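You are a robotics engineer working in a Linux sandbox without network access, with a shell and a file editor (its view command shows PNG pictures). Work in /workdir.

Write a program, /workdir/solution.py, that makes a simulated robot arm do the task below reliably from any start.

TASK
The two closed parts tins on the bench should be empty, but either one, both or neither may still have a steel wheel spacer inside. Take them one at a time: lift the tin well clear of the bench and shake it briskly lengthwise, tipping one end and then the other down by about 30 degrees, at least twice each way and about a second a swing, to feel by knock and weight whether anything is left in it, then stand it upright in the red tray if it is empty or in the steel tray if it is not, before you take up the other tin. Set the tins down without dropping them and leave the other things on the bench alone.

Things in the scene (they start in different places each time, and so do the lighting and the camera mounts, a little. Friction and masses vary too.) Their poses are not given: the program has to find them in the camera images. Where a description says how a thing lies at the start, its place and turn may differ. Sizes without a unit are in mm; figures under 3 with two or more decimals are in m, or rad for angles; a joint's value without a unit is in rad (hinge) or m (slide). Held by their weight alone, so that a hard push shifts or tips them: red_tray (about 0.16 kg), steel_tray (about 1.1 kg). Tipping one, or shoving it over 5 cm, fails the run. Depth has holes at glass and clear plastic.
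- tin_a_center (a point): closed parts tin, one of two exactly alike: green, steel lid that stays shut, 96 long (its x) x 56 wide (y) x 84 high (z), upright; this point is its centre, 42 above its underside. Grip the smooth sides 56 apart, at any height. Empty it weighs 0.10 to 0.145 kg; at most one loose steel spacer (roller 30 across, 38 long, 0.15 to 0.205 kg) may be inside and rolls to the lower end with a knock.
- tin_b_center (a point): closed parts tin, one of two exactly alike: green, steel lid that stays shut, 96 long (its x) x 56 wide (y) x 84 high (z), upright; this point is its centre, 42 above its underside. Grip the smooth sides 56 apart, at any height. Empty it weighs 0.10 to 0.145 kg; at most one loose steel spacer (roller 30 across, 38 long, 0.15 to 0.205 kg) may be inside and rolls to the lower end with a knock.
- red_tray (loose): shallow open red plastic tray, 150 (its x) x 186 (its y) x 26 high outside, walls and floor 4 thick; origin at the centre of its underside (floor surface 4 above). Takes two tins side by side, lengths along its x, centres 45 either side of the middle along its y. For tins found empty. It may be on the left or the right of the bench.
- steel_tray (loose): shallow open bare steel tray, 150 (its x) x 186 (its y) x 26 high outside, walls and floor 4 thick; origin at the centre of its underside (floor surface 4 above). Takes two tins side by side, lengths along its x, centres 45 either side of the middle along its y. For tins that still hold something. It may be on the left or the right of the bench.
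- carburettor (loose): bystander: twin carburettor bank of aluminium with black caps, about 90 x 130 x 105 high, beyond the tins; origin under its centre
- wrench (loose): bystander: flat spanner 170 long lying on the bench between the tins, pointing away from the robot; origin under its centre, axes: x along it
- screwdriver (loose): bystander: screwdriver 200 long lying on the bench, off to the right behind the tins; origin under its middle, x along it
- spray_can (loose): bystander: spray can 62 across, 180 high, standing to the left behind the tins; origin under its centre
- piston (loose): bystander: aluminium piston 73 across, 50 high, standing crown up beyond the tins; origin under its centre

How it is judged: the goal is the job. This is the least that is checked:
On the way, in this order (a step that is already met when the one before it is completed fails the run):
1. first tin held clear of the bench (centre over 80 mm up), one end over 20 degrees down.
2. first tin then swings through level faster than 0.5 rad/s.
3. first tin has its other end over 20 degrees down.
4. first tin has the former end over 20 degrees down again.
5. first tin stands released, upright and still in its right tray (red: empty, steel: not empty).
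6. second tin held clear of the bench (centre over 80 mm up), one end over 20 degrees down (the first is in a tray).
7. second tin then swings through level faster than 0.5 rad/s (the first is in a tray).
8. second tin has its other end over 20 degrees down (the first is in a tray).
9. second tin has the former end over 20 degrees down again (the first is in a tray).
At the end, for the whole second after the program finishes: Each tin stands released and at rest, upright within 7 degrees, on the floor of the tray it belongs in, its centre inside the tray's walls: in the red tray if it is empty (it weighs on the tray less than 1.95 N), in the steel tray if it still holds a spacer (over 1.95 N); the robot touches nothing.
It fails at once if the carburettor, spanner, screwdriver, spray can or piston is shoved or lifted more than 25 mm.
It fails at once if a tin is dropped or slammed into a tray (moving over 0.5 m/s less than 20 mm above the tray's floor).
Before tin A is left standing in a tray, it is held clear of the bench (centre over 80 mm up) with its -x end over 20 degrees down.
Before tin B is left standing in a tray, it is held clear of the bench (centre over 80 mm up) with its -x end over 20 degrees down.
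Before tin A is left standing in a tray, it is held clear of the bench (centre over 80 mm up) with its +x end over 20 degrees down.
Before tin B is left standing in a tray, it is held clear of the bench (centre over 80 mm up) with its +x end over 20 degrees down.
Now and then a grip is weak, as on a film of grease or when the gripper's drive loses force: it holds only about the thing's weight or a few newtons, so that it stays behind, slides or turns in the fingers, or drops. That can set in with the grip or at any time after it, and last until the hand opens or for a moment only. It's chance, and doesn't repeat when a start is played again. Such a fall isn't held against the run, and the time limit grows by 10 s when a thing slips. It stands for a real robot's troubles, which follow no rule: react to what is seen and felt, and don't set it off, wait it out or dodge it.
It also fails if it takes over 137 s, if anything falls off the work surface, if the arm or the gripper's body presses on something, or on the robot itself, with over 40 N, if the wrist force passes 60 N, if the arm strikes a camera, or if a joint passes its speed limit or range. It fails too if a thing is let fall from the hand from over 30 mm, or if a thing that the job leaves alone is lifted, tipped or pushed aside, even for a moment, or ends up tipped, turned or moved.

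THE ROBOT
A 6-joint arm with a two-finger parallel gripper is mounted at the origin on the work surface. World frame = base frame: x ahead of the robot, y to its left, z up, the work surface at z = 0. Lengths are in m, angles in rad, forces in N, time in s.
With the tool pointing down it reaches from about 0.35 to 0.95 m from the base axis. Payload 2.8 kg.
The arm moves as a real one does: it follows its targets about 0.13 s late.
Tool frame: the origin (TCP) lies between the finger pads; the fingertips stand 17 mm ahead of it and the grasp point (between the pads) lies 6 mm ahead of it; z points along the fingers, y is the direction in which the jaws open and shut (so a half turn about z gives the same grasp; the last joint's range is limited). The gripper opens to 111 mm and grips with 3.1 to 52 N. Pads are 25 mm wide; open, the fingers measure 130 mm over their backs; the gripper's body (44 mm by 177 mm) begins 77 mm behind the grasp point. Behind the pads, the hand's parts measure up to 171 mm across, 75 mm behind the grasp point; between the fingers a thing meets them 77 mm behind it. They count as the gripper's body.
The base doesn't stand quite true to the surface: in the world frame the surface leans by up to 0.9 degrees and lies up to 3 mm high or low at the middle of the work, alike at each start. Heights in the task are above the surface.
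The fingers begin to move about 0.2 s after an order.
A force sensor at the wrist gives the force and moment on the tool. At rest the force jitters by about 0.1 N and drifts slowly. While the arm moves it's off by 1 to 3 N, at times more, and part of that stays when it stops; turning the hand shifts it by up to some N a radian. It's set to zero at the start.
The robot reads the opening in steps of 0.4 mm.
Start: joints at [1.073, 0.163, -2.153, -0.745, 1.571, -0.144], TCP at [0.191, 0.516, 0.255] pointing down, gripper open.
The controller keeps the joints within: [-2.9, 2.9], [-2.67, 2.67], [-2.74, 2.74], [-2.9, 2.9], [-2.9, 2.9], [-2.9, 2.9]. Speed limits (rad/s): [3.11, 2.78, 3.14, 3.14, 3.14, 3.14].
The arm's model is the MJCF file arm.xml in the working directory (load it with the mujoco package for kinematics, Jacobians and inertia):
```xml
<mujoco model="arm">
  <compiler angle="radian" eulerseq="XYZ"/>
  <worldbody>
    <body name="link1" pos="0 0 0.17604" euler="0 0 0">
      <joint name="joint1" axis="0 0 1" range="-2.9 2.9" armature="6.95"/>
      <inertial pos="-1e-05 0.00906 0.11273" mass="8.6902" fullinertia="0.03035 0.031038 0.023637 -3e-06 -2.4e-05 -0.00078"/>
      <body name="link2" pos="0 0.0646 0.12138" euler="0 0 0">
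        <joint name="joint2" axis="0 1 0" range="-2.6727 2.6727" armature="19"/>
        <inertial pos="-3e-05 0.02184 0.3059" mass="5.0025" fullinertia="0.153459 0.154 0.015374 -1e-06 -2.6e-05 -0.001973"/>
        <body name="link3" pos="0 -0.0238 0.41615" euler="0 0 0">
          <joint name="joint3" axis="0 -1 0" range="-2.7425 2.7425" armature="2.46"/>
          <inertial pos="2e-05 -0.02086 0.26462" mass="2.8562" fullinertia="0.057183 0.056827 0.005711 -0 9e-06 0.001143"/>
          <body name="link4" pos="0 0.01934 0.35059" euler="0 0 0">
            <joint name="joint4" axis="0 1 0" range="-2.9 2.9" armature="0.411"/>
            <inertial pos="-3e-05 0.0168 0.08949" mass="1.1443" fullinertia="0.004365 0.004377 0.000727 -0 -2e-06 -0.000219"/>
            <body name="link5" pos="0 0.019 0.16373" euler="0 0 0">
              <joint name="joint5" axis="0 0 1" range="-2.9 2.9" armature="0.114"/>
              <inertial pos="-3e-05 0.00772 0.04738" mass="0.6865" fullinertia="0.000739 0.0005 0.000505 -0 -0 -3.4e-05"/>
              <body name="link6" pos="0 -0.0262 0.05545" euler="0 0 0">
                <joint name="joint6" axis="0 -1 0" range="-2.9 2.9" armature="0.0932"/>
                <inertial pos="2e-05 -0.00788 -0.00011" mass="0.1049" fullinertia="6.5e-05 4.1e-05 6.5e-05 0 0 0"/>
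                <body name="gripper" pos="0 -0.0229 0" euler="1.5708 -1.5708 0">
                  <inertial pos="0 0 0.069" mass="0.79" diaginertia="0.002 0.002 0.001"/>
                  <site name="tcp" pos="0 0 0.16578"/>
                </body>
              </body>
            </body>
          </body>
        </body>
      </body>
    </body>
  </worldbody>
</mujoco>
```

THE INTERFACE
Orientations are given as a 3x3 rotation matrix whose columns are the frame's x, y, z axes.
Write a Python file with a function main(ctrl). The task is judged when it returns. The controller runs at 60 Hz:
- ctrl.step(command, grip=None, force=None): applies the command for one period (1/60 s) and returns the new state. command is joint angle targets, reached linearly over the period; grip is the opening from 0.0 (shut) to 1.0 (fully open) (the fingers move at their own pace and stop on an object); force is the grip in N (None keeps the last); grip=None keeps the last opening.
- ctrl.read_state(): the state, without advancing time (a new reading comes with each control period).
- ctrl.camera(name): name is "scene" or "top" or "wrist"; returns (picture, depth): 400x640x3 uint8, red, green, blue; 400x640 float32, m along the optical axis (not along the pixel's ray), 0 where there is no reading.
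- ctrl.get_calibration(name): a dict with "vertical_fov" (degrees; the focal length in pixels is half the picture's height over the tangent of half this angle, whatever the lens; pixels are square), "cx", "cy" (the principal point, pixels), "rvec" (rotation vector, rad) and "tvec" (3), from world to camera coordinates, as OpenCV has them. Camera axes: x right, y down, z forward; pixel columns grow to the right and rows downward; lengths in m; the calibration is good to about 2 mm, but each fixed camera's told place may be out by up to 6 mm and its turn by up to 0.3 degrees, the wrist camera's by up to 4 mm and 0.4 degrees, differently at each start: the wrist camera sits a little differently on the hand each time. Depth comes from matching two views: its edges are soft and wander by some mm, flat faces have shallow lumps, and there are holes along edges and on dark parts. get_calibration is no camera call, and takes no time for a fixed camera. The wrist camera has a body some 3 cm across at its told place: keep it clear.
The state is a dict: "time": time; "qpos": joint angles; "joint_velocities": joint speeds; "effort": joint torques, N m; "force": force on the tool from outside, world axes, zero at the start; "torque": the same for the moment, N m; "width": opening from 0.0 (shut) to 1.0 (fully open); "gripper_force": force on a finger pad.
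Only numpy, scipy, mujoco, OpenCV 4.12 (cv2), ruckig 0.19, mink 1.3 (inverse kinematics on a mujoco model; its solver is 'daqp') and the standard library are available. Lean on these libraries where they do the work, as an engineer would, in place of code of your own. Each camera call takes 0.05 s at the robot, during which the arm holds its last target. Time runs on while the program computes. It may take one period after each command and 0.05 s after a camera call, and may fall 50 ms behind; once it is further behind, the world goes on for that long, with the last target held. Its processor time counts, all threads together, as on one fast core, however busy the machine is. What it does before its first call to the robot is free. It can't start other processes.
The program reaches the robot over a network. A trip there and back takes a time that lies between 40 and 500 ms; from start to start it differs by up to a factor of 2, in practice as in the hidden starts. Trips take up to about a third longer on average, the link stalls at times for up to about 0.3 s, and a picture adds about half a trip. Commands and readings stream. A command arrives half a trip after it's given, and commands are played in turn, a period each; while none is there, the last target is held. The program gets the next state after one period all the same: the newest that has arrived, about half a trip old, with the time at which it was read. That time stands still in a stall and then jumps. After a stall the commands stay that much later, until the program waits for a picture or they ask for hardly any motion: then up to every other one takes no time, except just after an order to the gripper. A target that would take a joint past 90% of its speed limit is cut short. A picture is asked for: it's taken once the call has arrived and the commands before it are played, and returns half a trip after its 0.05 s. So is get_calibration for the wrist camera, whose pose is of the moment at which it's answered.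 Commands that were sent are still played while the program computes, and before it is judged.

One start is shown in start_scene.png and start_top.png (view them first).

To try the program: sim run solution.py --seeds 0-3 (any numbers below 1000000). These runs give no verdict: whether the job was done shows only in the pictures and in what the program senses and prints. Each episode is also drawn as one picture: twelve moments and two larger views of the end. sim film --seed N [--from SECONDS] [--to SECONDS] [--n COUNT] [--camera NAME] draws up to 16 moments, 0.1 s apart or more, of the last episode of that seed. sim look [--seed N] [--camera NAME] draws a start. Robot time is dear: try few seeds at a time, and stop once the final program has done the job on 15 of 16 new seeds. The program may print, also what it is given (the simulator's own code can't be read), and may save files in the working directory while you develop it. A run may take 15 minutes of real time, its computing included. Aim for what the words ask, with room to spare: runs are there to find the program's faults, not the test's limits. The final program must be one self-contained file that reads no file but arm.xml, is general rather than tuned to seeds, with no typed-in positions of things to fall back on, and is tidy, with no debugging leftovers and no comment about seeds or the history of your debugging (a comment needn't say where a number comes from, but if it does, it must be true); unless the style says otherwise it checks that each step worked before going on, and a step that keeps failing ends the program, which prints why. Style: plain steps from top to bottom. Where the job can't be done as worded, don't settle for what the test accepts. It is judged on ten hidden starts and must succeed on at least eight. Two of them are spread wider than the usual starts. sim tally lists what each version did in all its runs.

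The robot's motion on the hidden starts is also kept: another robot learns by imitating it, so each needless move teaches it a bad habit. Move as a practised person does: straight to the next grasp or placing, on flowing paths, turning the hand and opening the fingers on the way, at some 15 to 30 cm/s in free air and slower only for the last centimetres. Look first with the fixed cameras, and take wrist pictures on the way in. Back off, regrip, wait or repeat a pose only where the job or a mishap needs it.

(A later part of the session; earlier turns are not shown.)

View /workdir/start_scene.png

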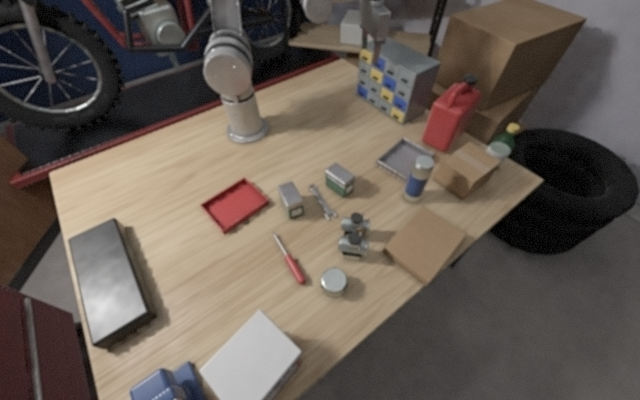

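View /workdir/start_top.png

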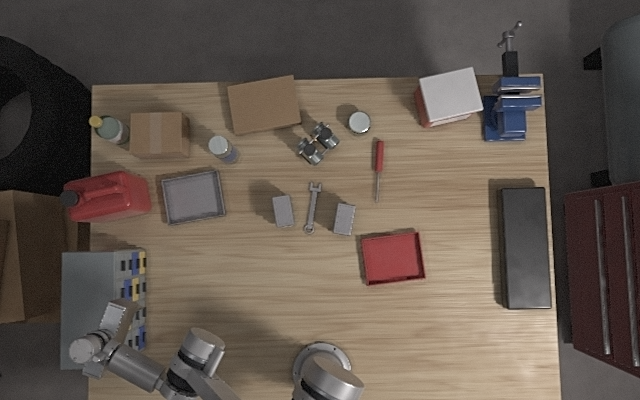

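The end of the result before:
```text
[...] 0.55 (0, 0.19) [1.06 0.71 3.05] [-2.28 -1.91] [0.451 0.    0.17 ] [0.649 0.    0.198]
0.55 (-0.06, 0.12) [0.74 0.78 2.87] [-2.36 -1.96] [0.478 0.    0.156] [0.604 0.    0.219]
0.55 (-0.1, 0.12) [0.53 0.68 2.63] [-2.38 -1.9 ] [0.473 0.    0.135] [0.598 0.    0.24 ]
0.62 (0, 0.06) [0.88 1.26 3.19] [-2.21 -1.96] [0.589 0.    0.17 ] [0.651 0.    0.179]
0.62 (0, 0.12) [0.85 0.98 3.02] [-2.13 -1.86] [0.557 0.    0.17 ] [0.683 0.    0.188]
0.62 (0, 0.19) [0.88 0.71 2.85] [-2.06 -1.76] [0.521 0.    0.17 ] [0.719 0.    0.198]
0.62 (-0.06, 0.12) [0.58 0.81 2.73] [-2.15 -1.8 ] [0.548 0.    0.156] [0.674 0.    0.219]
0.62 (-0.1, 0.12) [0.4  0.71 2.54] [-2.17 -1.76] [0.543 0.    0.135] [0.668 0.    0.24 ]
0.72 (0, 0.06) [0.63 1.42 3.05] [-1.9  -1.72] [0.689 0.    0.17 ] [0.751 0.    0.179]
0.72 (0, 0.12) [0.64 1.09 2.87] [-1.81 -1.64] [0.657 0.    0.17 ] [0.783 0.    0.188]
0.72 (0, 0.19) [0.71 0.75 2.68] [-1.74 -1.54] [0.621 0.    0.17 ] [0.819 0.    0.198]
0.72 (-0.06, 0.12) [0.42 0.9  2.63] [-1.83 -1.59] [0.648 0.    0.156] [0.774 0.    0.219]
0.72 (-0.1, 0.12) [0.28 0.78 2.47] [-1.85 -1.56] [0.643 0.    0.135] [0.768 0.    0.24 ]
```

```bash
cd /workdir; python - <<'E'
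s=open('solution.py').read()
s=s[:s.index("    def blobs")]
s+='''
def best_rectangle(inside, ring, size, margin, taken=()):
    """Best (score, cell, heading) for a rectangle that covers `inside` and has `ring` around it."""
    half = int((np.hypot(*size[:2]) / 2 + margin) / MAP_CELL) + 1
    x, y = np.mgrid[-half:half + 1, -half:half + 1] * MAP_CELL
    best = (-np.inf, None, None)
    for heading in np.radians(np.arange(-90, 90, 10)):
        c, s = np.cos(heading), np.sin(heading)
        out = np.maximum(np.abs(c * x + s * y) - size[0] / 2, np.abs(c * y - s * x) - size[1] / 2)
        a, b = np.float32(out < -0.003), np.float32((out > 0.003) & (out < margin))
        score = cv2.filter2D(inside, -1, a / a.sum()) + cv2.filter2D(ring, -1, b / b.sum())
    return best


def rectangle(xy):
    """Centre, heading of the long side (within a quarter turn of x) and sides of the points' bounding box."""
    centre, sides, degrees = cv2.minAreaRect(np.float32(xy * 1000))
    heading = np.radians(degrees + 90 * (sides[1] > sides[0]))
    return np.array(centre) / 1000, (heading + np.pi / 2) % np.pi - np.pi / 2, np.sort(sides)[::-1] / 1000


def blobs(mask, thinnest):
    kernel = cv2.getStructuringElement(cv2.MORPH_ELLIPSE, (thinnest, thinnest))
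    count, labels = cv2.connectedComponents(cv2.morphologyEx(np.uint8(mask), cv2.MORPH_OPEN, kernel))
    return [labels == i for i in range(1, count)]


def find_tins(bench):
    found = []
    for blob in blobs(bench.height > 0.06, 5):
        xy, heading, sides = rectangle(bench.xy[blob])
        h = np.median(bench.height[blob])
        e = np.abs(sides - TIN[:2]).sum() + 2 * abs(h - TIN[2])
        found.append((e, Pose(np.r_[xy, plane_z(bench.plane, xy) + TIN[2] / 2], about("z", heading))))
    found.sort(key=lambda f: f[0])
    print([round(f[0], 3) for f in found[:4]])
    return sorted([f[1] for f in found[:2]], key=lambda t: -t.p[1])


def find_trays(bench):
    c = np.log(np.float32(bench.colour) + 4)
    rb, rg = c[..., 0] - c[..., 2], c[..., 0] - c[..., 1]
    low = bench.height < 0.04
    flat = np.abs(bench.height) < 0.01
    out = {}
    for name, mask in (("red", rg > np.median(rg[flat]) + 0.35), ("steel", rb < np.median(rb[flat]) - 0.22)):
        found = []
        for blob in blobs(mask & low, 9):
            xy, heading, sides = rectangle(bench.xy[blob])
            heading = heading % np.pi - np.pi / 2
            found.append((np.abs(sides - TRAY[1::-1]).sum(), sides, Pose(np.r_[xy, plane_z(bench.plane, xy)], about("z", heading))))
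        found.sort(key=lambda f: f[0])
        print(name, found[0][1], found[0][2].p, found[0][2].r.as_rotvec()[2])
        out[name] = found[0][2]
    return out


class Robot:
    def __init__(self, ctrl):
        self.model = mujoco.MjModel.from_xml_path("arm.xml")
        self.config = mink.Configuration(self.model)
        self.task = mink.FrameTask("tcp", "site", position_cost=1.0, orientation_cost=0.5)
        self.limits = [mink.ConfigurationLimit(self.model, min_distance_from_limits=0.02)]
        self.ctrl = ctrl
        self.state = ctrl.read_state()
        self.q = np.array(self.state["qpos"])
        self.target = self.forward(self.q)
        self.lens = ctrl.get_calibration("wrist")
        self.mount = self.target.inv() * camera_pose(self.lens)
        self.log = []

    def forward(self, q):
        self.config.update(q)
        t = self.config.get_transform_frame_to_world("tcp", "site")
        return Pose(t.translation(), Rotation.from_matrix(t.rotation().as_matrix()))

    def solve(self, pose, q, rounds=2):
        self.config.update(q)
        self.task.set_target(mink.SE3(np.r_[pose.r.as_quat(scalar_first=True), pose.p]))
        for _ in range(rounds):
            v = mink.solve_ik(self.config, [self.task], 1.0, "daqp", 1e-5, limits=self.limits)
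            self.config.integrate_inplace(v, 1.0)
        return self.config.q

    def step(self, pose=None, opening=None, force=None):
        if pose is not None:
            self.q, self.target = self.solve(pose, self.q), pose
        self.state = self.ctrl.step(self.q, None if opening is None else opening / FULL_OPENING, force)
        self.log.append(self.state)

    def hold(self, seconds):
        for _ in range(round(seconds / DT)):
            self.step()

    def path(self, *legs):
        """Poses, one per period, through legs of (pose, speed); each leg starts as the one before slows down."""
        start, parts, begin = self.target, [], 0.0
        last = start
        for pose, speed in legs:
            shift, turn = pose.p - last.p, (pose.r * last.r.inv()).as_rotvec()
            length = max(np.linalg.norm(shift), 0.2 * np.linalg.norm(turn), 1e-4)
            plan, profile = ruckig.InputParameter(1), ruckig.Trajectory(1)
            plan.target_position = [1.0]
            plan.max_velocity, plan.max_acceleration, plan.max_jerk = [speed / length], [0.8 / length], [5.0 / length]
            ruckig.Ruckig(1).calculate(plan, profile)
            if parts:
                begin -= min(0.45, 0.45 * profile.duration, 0.45 * parts[-1][1].duration)
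            parts.append((begin, profile, shift, turn))
            begin, last = begin + profile.duration, pose
        for t in np.arange(DT, begin + DT, DT):
            p, r = start.p, start.r
            for t0, profile, shift, turn in parts:
                s = profile.at_time(np.clip(t - t0, 0, profile.duration))[0][0]
                p, r = p + s * shift, Rotation.from_rotvec(s * turn) * r
            yield Pose(p, r)

    def follow(self, poses):
        for pose in poses:
            self.step(pose)

    def move(self, *legs):
        self.follow(self.path(*legs))

    def look(self, name):
        if name != "wrist":
            calibration = self.ctrl.get_calibration(name)
            return View(*self.ctrl.camera(name), calibration, camera_pose(calibration))
        self.hold(0.12)
        picture, depth = self.ctrl.camera(name)
        self.state = self.ctrl.read_state()
        return View(picture, depth, self.lens, self.forward(self.state["qpos"]) * self.mount)


def hand_for(tin):
    return tin * Pose(np.array([0, 0, TIN[2] / 2 - GRIP_DEPTH + GRASP_AHEAD]), about("x", np.pi))


def swings(start):
    pivot = start * Pose(np.array([-0.08, 0, -0.11]), Rotation.identity())
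    arm = pivot.inv() * start
    A = np.radians(31)
    ends, times = [0, A, -A, A, -A, 0], [0.75, 1.05, 1.05, 1.05, 0.75]
    for a, b, T in zip(ends, ends[1:], times):
        for u in np.linspace(0, np.pi, round(T / DT) + 1)[1:]:
            yield pivot * Pose(np.zeros(3), about("y", a + (b - a) * (1 - np.cos(u)) / 2)) * arm


def main(ctrl):
    robot = Robot(ctrl)
    bench = BenchMap(robot.look("top"))
    tins, trays = find_tins(bench), find_trays(bench)
    for i, tin in enumerate(tins):
        mark("approach")
        robot.step(opening=0.09)
        hover = hand_for(tin).moved(0.095 * UP)
        robot.move(*([(robot.target.moved(0.11 * UP), 0.25)] if i else []), (hover, 0.28))
        view = robot.look("wrist")
        P = view.points[::2]
        d = np.linalg.norm(P[:, :2] - tin.p[:2], axis=1)
        plane = fit_plane(P[(P[:, 2] < 0.03)][::10], (0.01, 0.004, 0.002))
        h = P[:, 2] - plane_z(plane, P)
        top = (d < 0.075) & (np.abs(h - TIN[2]) < 0.006)
        xy, heading, sides = rectangle(P[top, :2])
        print("tin", tin.p, xy - tin.p[:2], heading, tin.r.as_rotvec()[2], sides, np.median(h[top]), plane, plane_z(plane, xy), bench.plane)
        tin = Pose(np.r_[xy, plane_z(plane, xy) + TIN[2] / 2], about("z", heading))
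        grasp = hand_for(tin)
        mark("descend")
        robot.move((grasp.moved(0.055 * UP), 0.2), (grasp, 0.14))
        mark("close")
        robot.step(opening=0.0, force=GRIP_FORCE)
        robot.hold(1.4)
        mark("lift")
        p = grasp.p.copy()
        p[:2] *= np.clip(np.hypot(*p[:2]), 0.55, 0.65) / np.hypot(*p[:2])
        robot.move((grasp.moved(0.06 * UP), 0.2), (Pose(p + 0.11 * UP, grasp.r), 0.2))
        mark("still")
        robot.hold(0.8)
        mark("shake")
        robot.follow(swings(robot.target))
        mark("still2")
        robot.hold(0.8)
        tray = trays["steel"]
        place = hand_for(tray * Pose(np.array([0, SLOT * (1 - 2 * i), TRAY_FLOOR + TIN[2] / 2]), Rotation.identity()))
        place = place.moved(np.r_[xy, 0] - np.r_[tins[i].p[:2], 0] + UP * (tin.p[2] - tins[i].p[2]))
        mark("carry")
        robot.move((place.moved(0.105 * UP), 0.28))
        view = robot.look("wrist")
        mark("lower")
        robot.step(force=12)
        robot.move((place.moved(0.006 * UP), 0.15))
        mark("creep")
        robot.hold(0.3)
        f0 = robot.state["force"][2]
        for k in range(100):
            robot.step(robot.target.moved(-0.008 * DT * UP))
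            if robot.state["force"][2] > f0 + 3:
                break
        print("touch", k, robot.forward(robot.state["qpos"]).p - place.p)
        mark("open")
        robot.step(opening=0.072)
        robot.hold(1.2)
    robot.move((robot.target.moved(0.11 * UP), 0.25))
    robot.look("wrist")
'''
open('dev/v0.py','w').write(s)
E
cat > dev/wrap.txt <<'E'

import pickle as _pk, time as _tm
_L=dict(steps=[],pics=[],marks=[],cal={})
def mark(n): _L['marks'].append((len(_L['steps']),n))
class _C:
    def __init__(s,c): s.c=c
    def read_state(s): return s.c.read_state()
    def step(s,q,grip=None,force=None):
        st=s.c.step(q,grip,force); _L['steps'].append((np.array(q),grip,force,st)); return st
    def get_calibration(s,n):
        c=s.c.get_calibration(n); _L['cal'][n]=c; return c
    def camera(s,n):
        r=s.c.camera(n); _L['pics'].append((n,r,s.c.read_state(),len(_L['steps']))); return r
_main=main
def main(ctrl):
    try: _main(_C(ctrl))
    finally: _pk.dump(_L,open('dev/log_SEED.pkl','wb'))
E
cat > dev/run.sh <<'E'
#!/bin/bash
# usage: run.sh file seed...
f=$1; shift
for s in "$@"; do cat $f dev/wrap.txt | sed "s/log_SEED/log_$s/" > dev/r_$s.py; sim run dev/r_$s.py --seeds $s; done
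E
chmod +x dev/run.sh; time dev/run.sh dev/v0.py 0 1
```

```text
seed 0: ran (42.57 s, 0.12 s of it while the program computed)
  peaks (forces smoothed over 0.04 s; joint_speed as a share of its limit): {'wrist_N': 24.23, 'joint_speed': 0.82}
  printed:
    [np.float64(0.012), np.float64(0.017), np.float64(0.03), np.float64(0.033)]
    red [0.18656506 0.14858244] [ 0.59895813  0.28908667 -0.00162378] -0.19362193126090288
    steel [0.18361337 0.14449834] [ 0.50757239 -0.3046543   0.00435652] 0.07982998472983384
    tin [0.51762164 0.13377026 0.04139071] [-0.0086254  -0.00428494] 0.20190556067353982 0.16514866124253658 [0.09840958 0.05649562] 0.08421317367500258 [ 0.01501074 -0.00214116 -0.00672519] 0.0006379758751083753 [ 0.00957482 -0.01154594 -0.00402092]
    touch 83 [-4.29037315e-05  1.75958049e-04 -1.14244685e-03]
    tin [ 0.46879245 -0.08427359  0.04344071] [-0.00172504 -0.01702163] 0.26890711507721865 0.2782996348334943 [0.09811    0.08942443] 0.08474055451450255 [ 0.00533125 -0.00994412 -0.00086326] 0.00263408095206929 [ 0.00957482 -0.01154594 -0.00402092]
    touch 99 [ 0.00375633 -0.00327624  0.00112526]
seed 0 drawn, picture: /workdir/pics/film_3_0.png
1 run
seed 1: stopped at 25.05 s: the force at the wrist passed 60 N (25.05 s, 0.07 s of it while the program computed)
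  peaks (forces smoothed over 0.04 s; joint_speed as a share of its limit): {'wrist_N': 62.63, 'joint_speed': 0.79}
  printed:
    [np.float64(0.013), np.float64(0.019), np.float64(0.024), np.float64(0.028)]
    red [0.18726607 0.15041209] [ 0.41878802  0.26523941 -0.00691916] 0.0499583970139863
    steel [0.18209    0.14926004] [ 0.38981009 -0.28825726 -0.00191635] -0.12135212823358632
    tin [0.57943134 0.12878275 0.03763311] [ 0.00660181 -0.02051311] -0.007123290125688797 -0.03997870849399732 [0.09713598 0.08229909] 0.08434547886386437 [ 0.00271015 -0.0135626   0.00094142] 0.001061237619766695 [ 0.00786052 -0.00945008 -0.00770451]
    touch 64 [-6.85793556e-05 -2.46490919e-04  1.31976231e-03]
    tin [ 0.5946001  -0.09530002  0.03986995] [0.00973199 0.00315743] 1.1456584782804078 -0.463647557351198 [0.12527699 0.09736678] 0.08442055858600929 [ 0.00672227 -0.01194637 -0.00052016] 0.004643093982215142 [ 0.00786052 -0.00945008 -0.00770451]
seed 1 drawn, picture: /workdir/pics/film_4_1.png
1 run

real	0m51.207s
user	0m0.052s
sys	0m0.018s
```

```bash
cd /workdir; cat > dev/pics.py <<'E'
import sys,pickle,cv2,numpy as np
L=pickle.load(open(f'dev/log_{sys.argv[1]}.pkl','rb'))
t=[]
for n,(im,d),s,k in L['pics']:
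    if n!='wrist': continue
    z=cv2.applyColorMap(np.clip((d-.08)/.3*255,0,255).astype('u1'),cv2.COLORMAP_TURBO); z[d==0]=0
    a=np.hstack([im[...,::-1],z]); cv2.putText(a,'%.1f'%s['time'],(5,25),0,.8,(0,255,255),2); t.append(a)
if len(sys.argv)>2: t=[t[int(i)] for i in sys.argv[2:]]
cv2.imwrite('dev/m.png',np.vstack(t))
E
cat > dev/plot.py <<'E'
import sys,pickle,cv2,numpy as np,mujoco
L=pickle.load(open(f'dev/log_{sys.argv[1]}.pkl','rb'))
S=[s[3] for s in L['steps']]; g=lambda k:np.array([s[k] for s in S])
M=mujoco.MjModel.from_xml_path('arm.xml');D=mujoco.MjData(M)
def fk(q): D.qpos[:]=q; mujoco.mj_kinematics(M,D); return np.r_[D.site_xpos[0],D.site_xmat[0]]
X=np.array([fk(q) for q in g('qpos')]); C=np.array([fk(s[0]) for s in L['steps']]); R=X[:,3:].reshape(-1,3,3)
a,b=(int(sys.argv[2]),int(sys.argv[3])) if len(sys.argv)>2 else (0,len(S))
F=g('force');T=np.einsum('nji,nj->ni',R,g('torque'))
rows=[('F world',F),('F tool',np.einsum('nji,nj->ni',R,F)),('T tool',T),('z cmd/act',np.c_[C[:,2],X[:,2]]),('pitch',np.degrees(np.arcsin(R[:,2,0]))[:,None]),('width mm',g('width')[:,None]*111),('gf',g('gripper_force')[:,None])]
W,H=1800,190;out=[]
for n,y in rows:
    y=y[a:b]; im=np.full((H,W,3),255,'u1'); lo,hi=y.min(),y.max()+1e-6
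    if n[0]=='F': lo,hi=max(lo,-9),min(hi,9)
    for v in np.linspace(lo,hi,5):
        py=int(H-8-(v-lo)/(hi-lo)*(H-16)); cv2.line(im,(0,py),(W,py),(225,225,225)); cv2.putText(im,'%.3f'%v,(0,py+4),0,.4,(0,0,0))
    for k,m in L['marks']:
        if a<=k<b: px=int((k-a)/(b-a)*W); cv2.line(im,(px,0),(px,H),(200,200,200)); cv2.putText(im,m+' %d'%k if n=='gf' else '',(px,30+k%5*20),0,.4,(0,0,0))
    for j in range(y.shape[1]):
        cv2.polylines(im,[np.c_[np.arange(len(y))/(b-a)*W,H-8-(y[:,j]-lo)/(hi-lo)*(H-16)].astype('i4')],False,[(0,0,220),(0,160,0),(220,0,0)][j],1,cv2.LINE_AA)
    cv2.putText(im,n,(60,15),0,.5,(0,0,0)); out.append(im)
cv2.imwrite('dev/p.png',np.vstack(out))
E
python dev/pics.py 0; python dev/plot.py 0
```

View /workdir/dev/m.png

View /workdir/dev/p.png

View /workdir/pics/film_3_0.png

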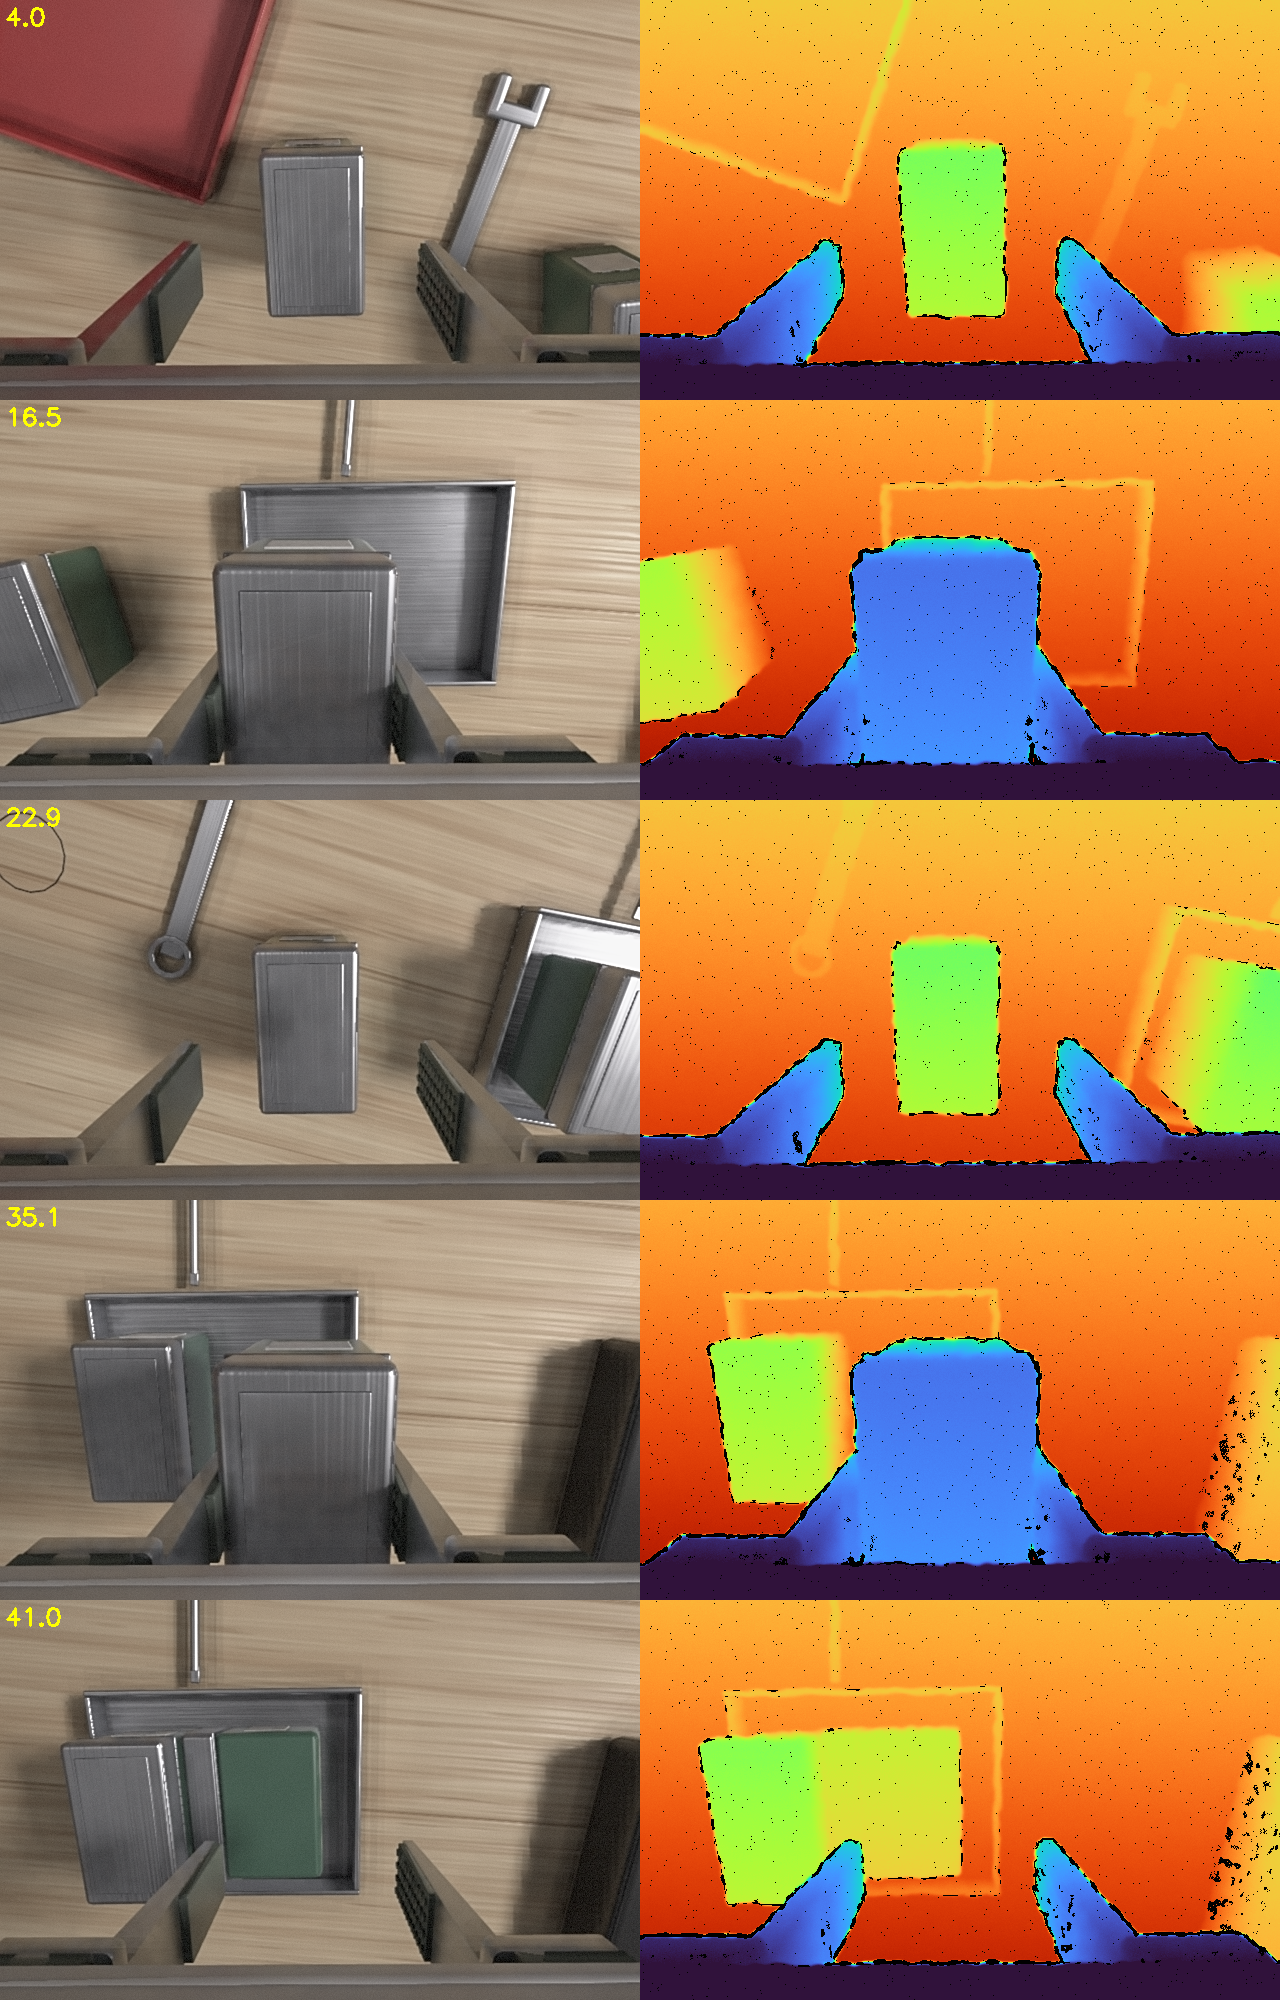

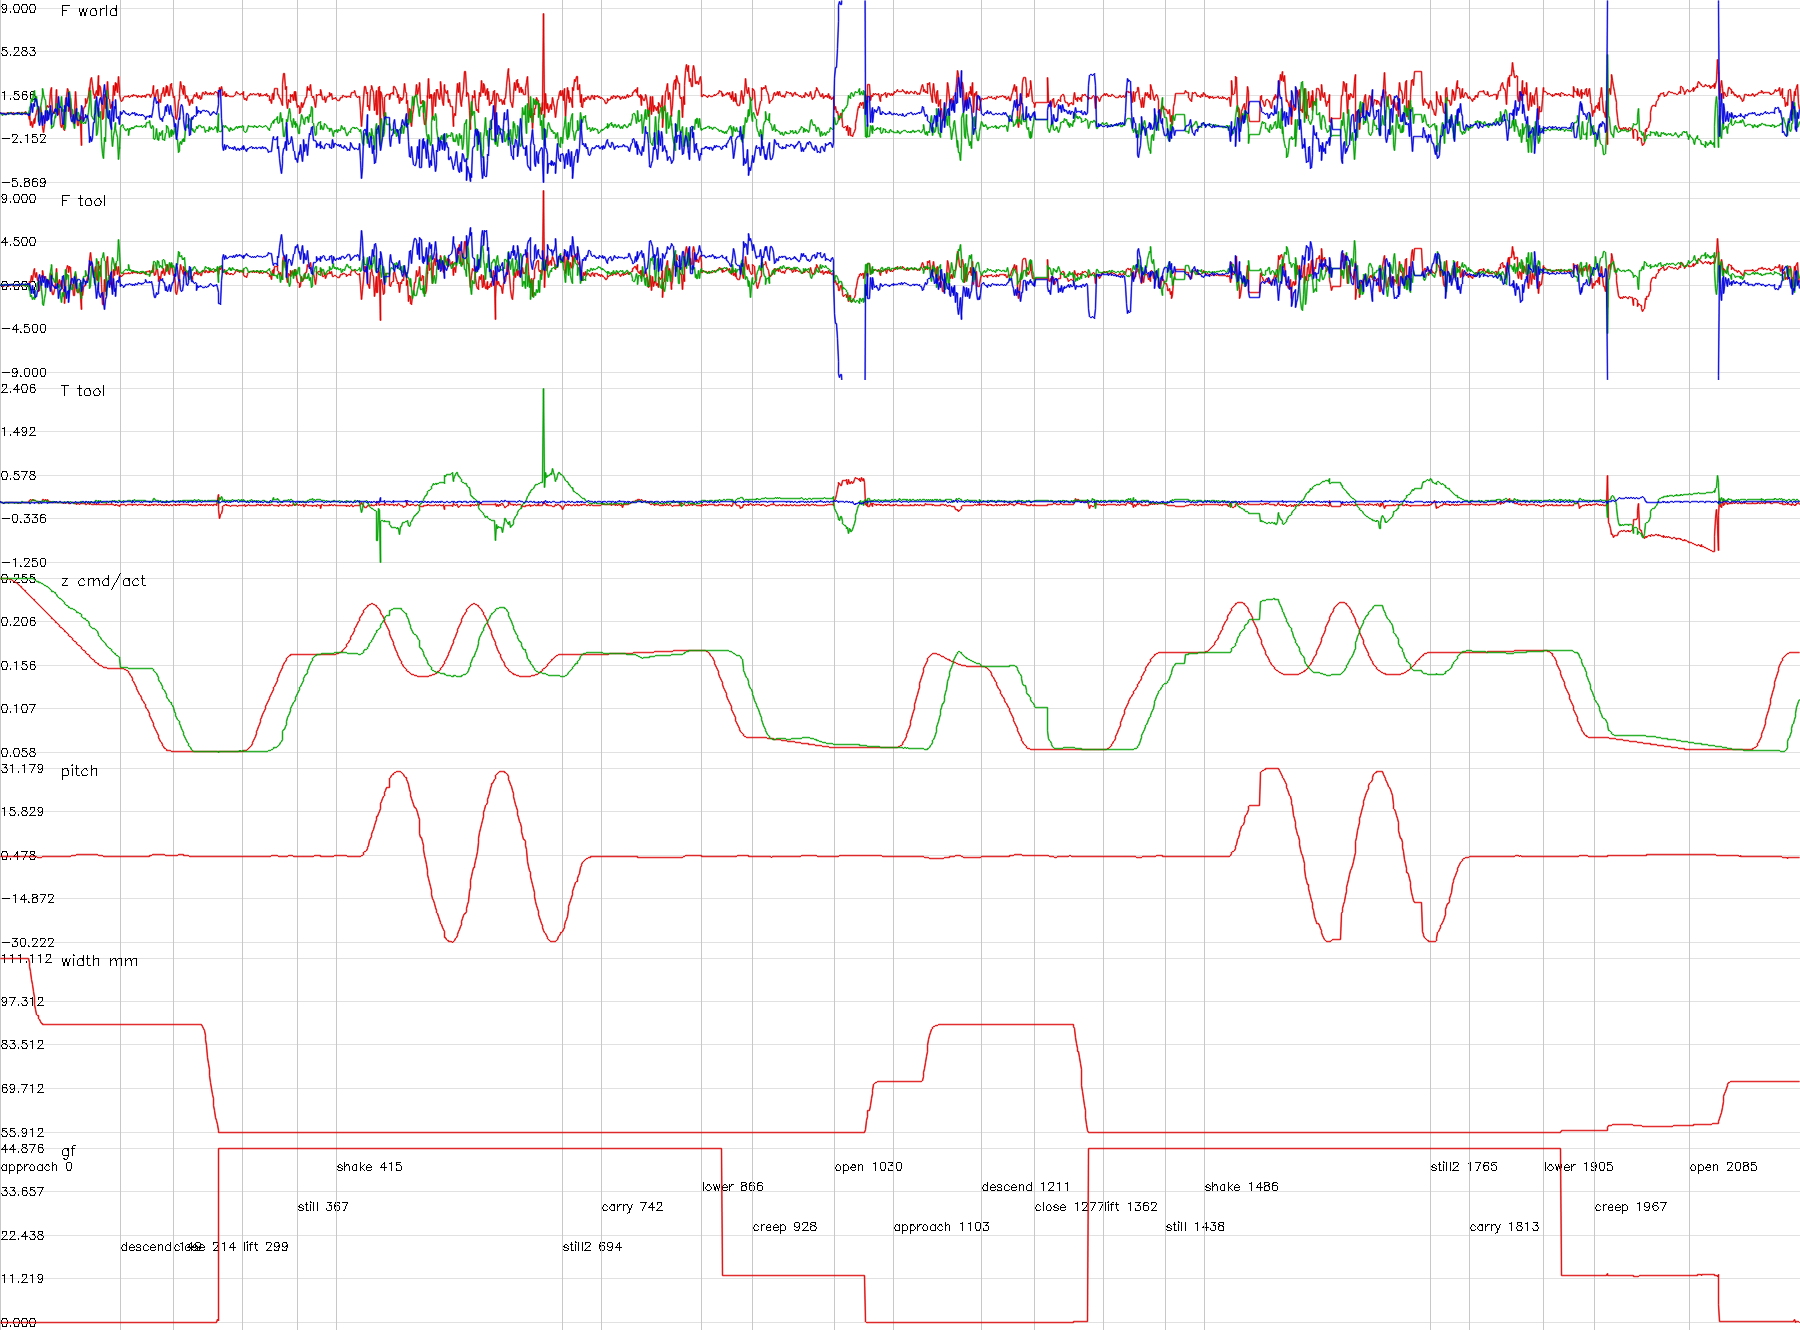

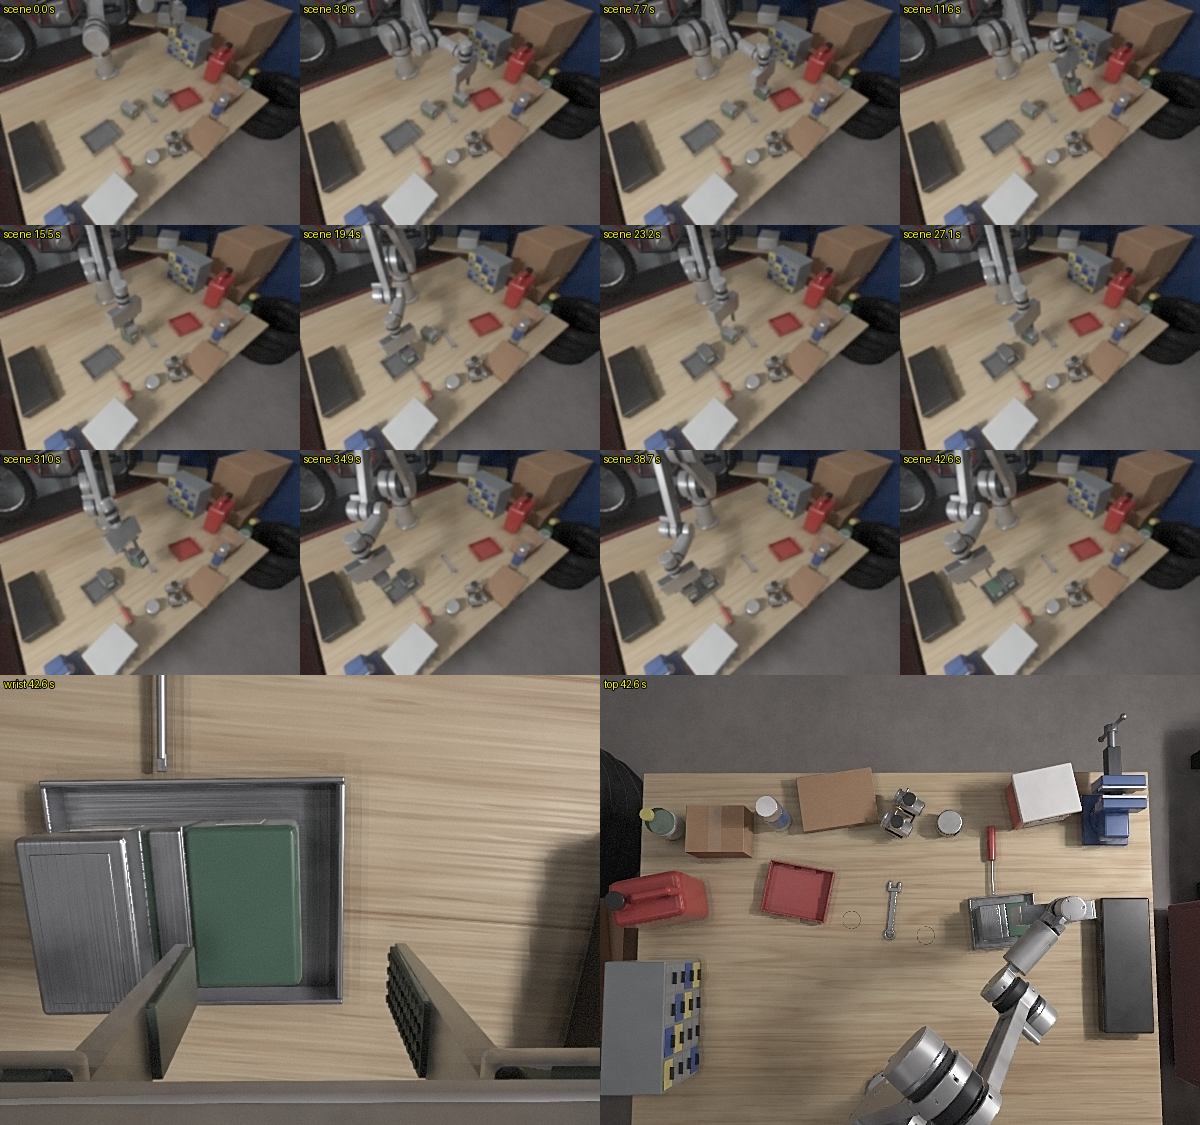

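```bash
cd /workdir; python dev/plot.py 0 150 1100; cat > dev/t3.py <<'E'
import pickle,numpy as np
np.set_printoptions(precision=2,suppress=True,linewidth=200)
for sd in (0,1):
  try: L=pickle.load(open(f'dev/log_{sd}.pkl','rb'))
  except Exception as e: print(e); continue
  S=[s[3] for s in L['steps']]; g=lambda k:np.array([s[k] for s in S]); F=g('force'); V=np.abs(g('joint_velocities')).max(1)
  m=L['marks']+[(len(S),'')]
  for (a,n),(b,_) in zip(m,m[1:]):
    st=V[a:b]<0.03; print(sd,n,'all %.2f'%F[a:b,2].mean(),'still',st.sum(),np.median(F[a:b,2][st]).round(2) if st.any() else '')
  if sd==0: print(F[1015:1080,2]); print(F[225:305,2]); print(F[1290:1420,2]); print(np.diff(g('time'))[400:460]*60)
E
python dev/t3.py
```

View /workdir/dev/p.png

```text
0 approach all -0.00 still 37 -0.03
0 descend all 0.05 still 31 -0.08
0 close all -0.94 still 54 -0.12
0 lift all -2.96 still 33 -2.98
0 still all -2.73 still 16 -2.69
0 shake all -2.89 still 39 -2.91
0 still2 all -3.26 still 5 -2.83
0 carry all -2.81 still 36 -2.81
0 lower all -2.97 still 35 -2.9
0 creep all -2.91 still 53 -2.75
0 open all 8.94 still 48 0.26
0 approach all 0.16 still 35 -0.04
0 descend all 0.05 still 32 -0.04
0 close all 0.20 still 48 0.11
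0 lift all -0.81 still 35 -0.94
0 still all -1.39 still 15 -1.37
0 shake all -0.88 still 41 -1.12
0 still2 all -1.43 still 2 -2.06
0 carry all -0.79 still 29 -0.96
0 lower all -0.95 still 36 -1.23
0 creep all 18.92 still 83 23.38
0 open all 6.19 still 104 0.04
[-2.86 -3.05 -3.27 -2.78 -2.58 -2.76 -2.64 -2.66 -2.53 -2.54 -2.46 -2.71 -2.88 -2.5  -0.44  2.94  3.96  3.94  5.58  7.87  9.21  9.53  9.31  9.31 11.36 12.45 12.99 13.77 14.53 15.92 16.11 17.99 19.96
 19.49 20.1  21.39 22.38 22.22 22.74 22.76 22.92 23.03 22.78 22.88 22.72 23.04 22.79 23.07 23.86 23.25 23.25 23.42 23.26 -0.06  1.05 -1.15  1.42  1.42  1.42 -0.81 -0.04  0.48 -0.8  -0.12  0.28]
[ 0.6  -0.18 -0.56 -1.23 -1.43 -0.04  0.01 -0.21 -0.71 -1.93 -1.81 -0.38 -0.39 -0.5  -0.27 -0.15 -0.3  -0.21  0.59  0.02  0.22  0.15  0.12  0.02  0.15  0.26  0.28  0.24  0.14  0.15  0.23  0.12  0.17
 -0.02 -0.03 -0.16 -0.07  0.09  0.13  0.1   0.04  0.01 -0.08  0.26  0.78  1.93  1.91  2.02 -0.45 -1.44 -2.76 -3.2  -2.66 -3.06 -2.71 -2.75 -2.73 -2.85 -2.99 -2.93 -2.93 -3.   -2.9  -3.09 -2.79 -2.97
 -3.04 -3.14 -2.98 -3.03 -3.16 -3.06 -3.01 -3.07 -2.87 -3.08 -2.76 -3.   -3.09 -3.28]
[-0.54 -0.54 -0.54  0.21  0.73  0.6   1.   -0.24 -0.92 -0.87 -0.07 -0.55 -0.69 -0.46 -0.7  -0.58  0.73  0.38  0.41  0.7   0.05  0.79  0.4   0.13  0.32  0.24  0.22  0.02 -0.05  0.09  0.27 -0.06  0.16
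  0.18  0.08 -0.42 -0.03  0.49  0.07  0.14  0.16  0.16  0.14  0.08  0.24  0.16 -0.11 -0.09  0.13  0.09 -0.08 -0.14  0.07  2.4   3.24  3.32  3.32  3.32  3.27  3.32  3.43  3.32  2.38 -1.09 -1.09 -1.1
 -0.85 -1.13 -0.99 -1.03 -1.14 -1.1  -1.11 -1.11 -1.06 -1.06 -1.1  -1.21 -1.01 -1.09 -1.16 -1.04 -0.98 -1.08 -1.03 -0.97 -1.06 -1.06 -0.88 -1.   -0.86 -0.87 -0.79 -0.89 -0.93 -0.8  -0.94 -0.93 -0.93
  0.07  1.96  2.96  2.68  2.78  2.82  2.7   0.14 -1.32 -0.34 -0.47 -0.82 -0.9  -2.1  -1.84 -3.53 -3.81 -3.19 -2.76 -1.27 -0.29 -1.4  -1.12 -1.28 -1.92 -1.88 -1.32 -1.21 -1.25 -0.75 -1.42]
[1.  1.  1.  1.  0.  0.  1.  1.  1.  3.  1.  0.5 1.  1.  1.  1.  0.  1.  1.  1.  1.5 1.  1.  1.5 1.  1.  1.  1.5 1.  1.  0.5 1.  1.  1.  1.  0.  1.  1.  1.  2.5 1.  1.  1.  1.  1.  1.  1.  1.  1.
 1.  0.  0.5 1.  1.  1.  2.5 1.  0.5 1.  1. ]
1 approach all 0.06 still 33 -0.01
1 descend all 0.15 still 30 -0.19
1 close all -0.30 still 57 -0.87
1 lift all -1.29 still 28 -0.87
1 still all -1.12 still 21 -1.32
1 shake all -1.05 still 36 -1.28
1 still2 all -0.83 still 12 -1.36
1 carry all -1.48 still 29 -1.43
1 lower all -1.35 still 28 -1.28
1 creep all -1.16 still 26 -1.13
1 open all 8.41 still 46 0.07
1 approach all -0.02 still 28 -0.05
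1 descend all 0.14 still 31 0.22
```

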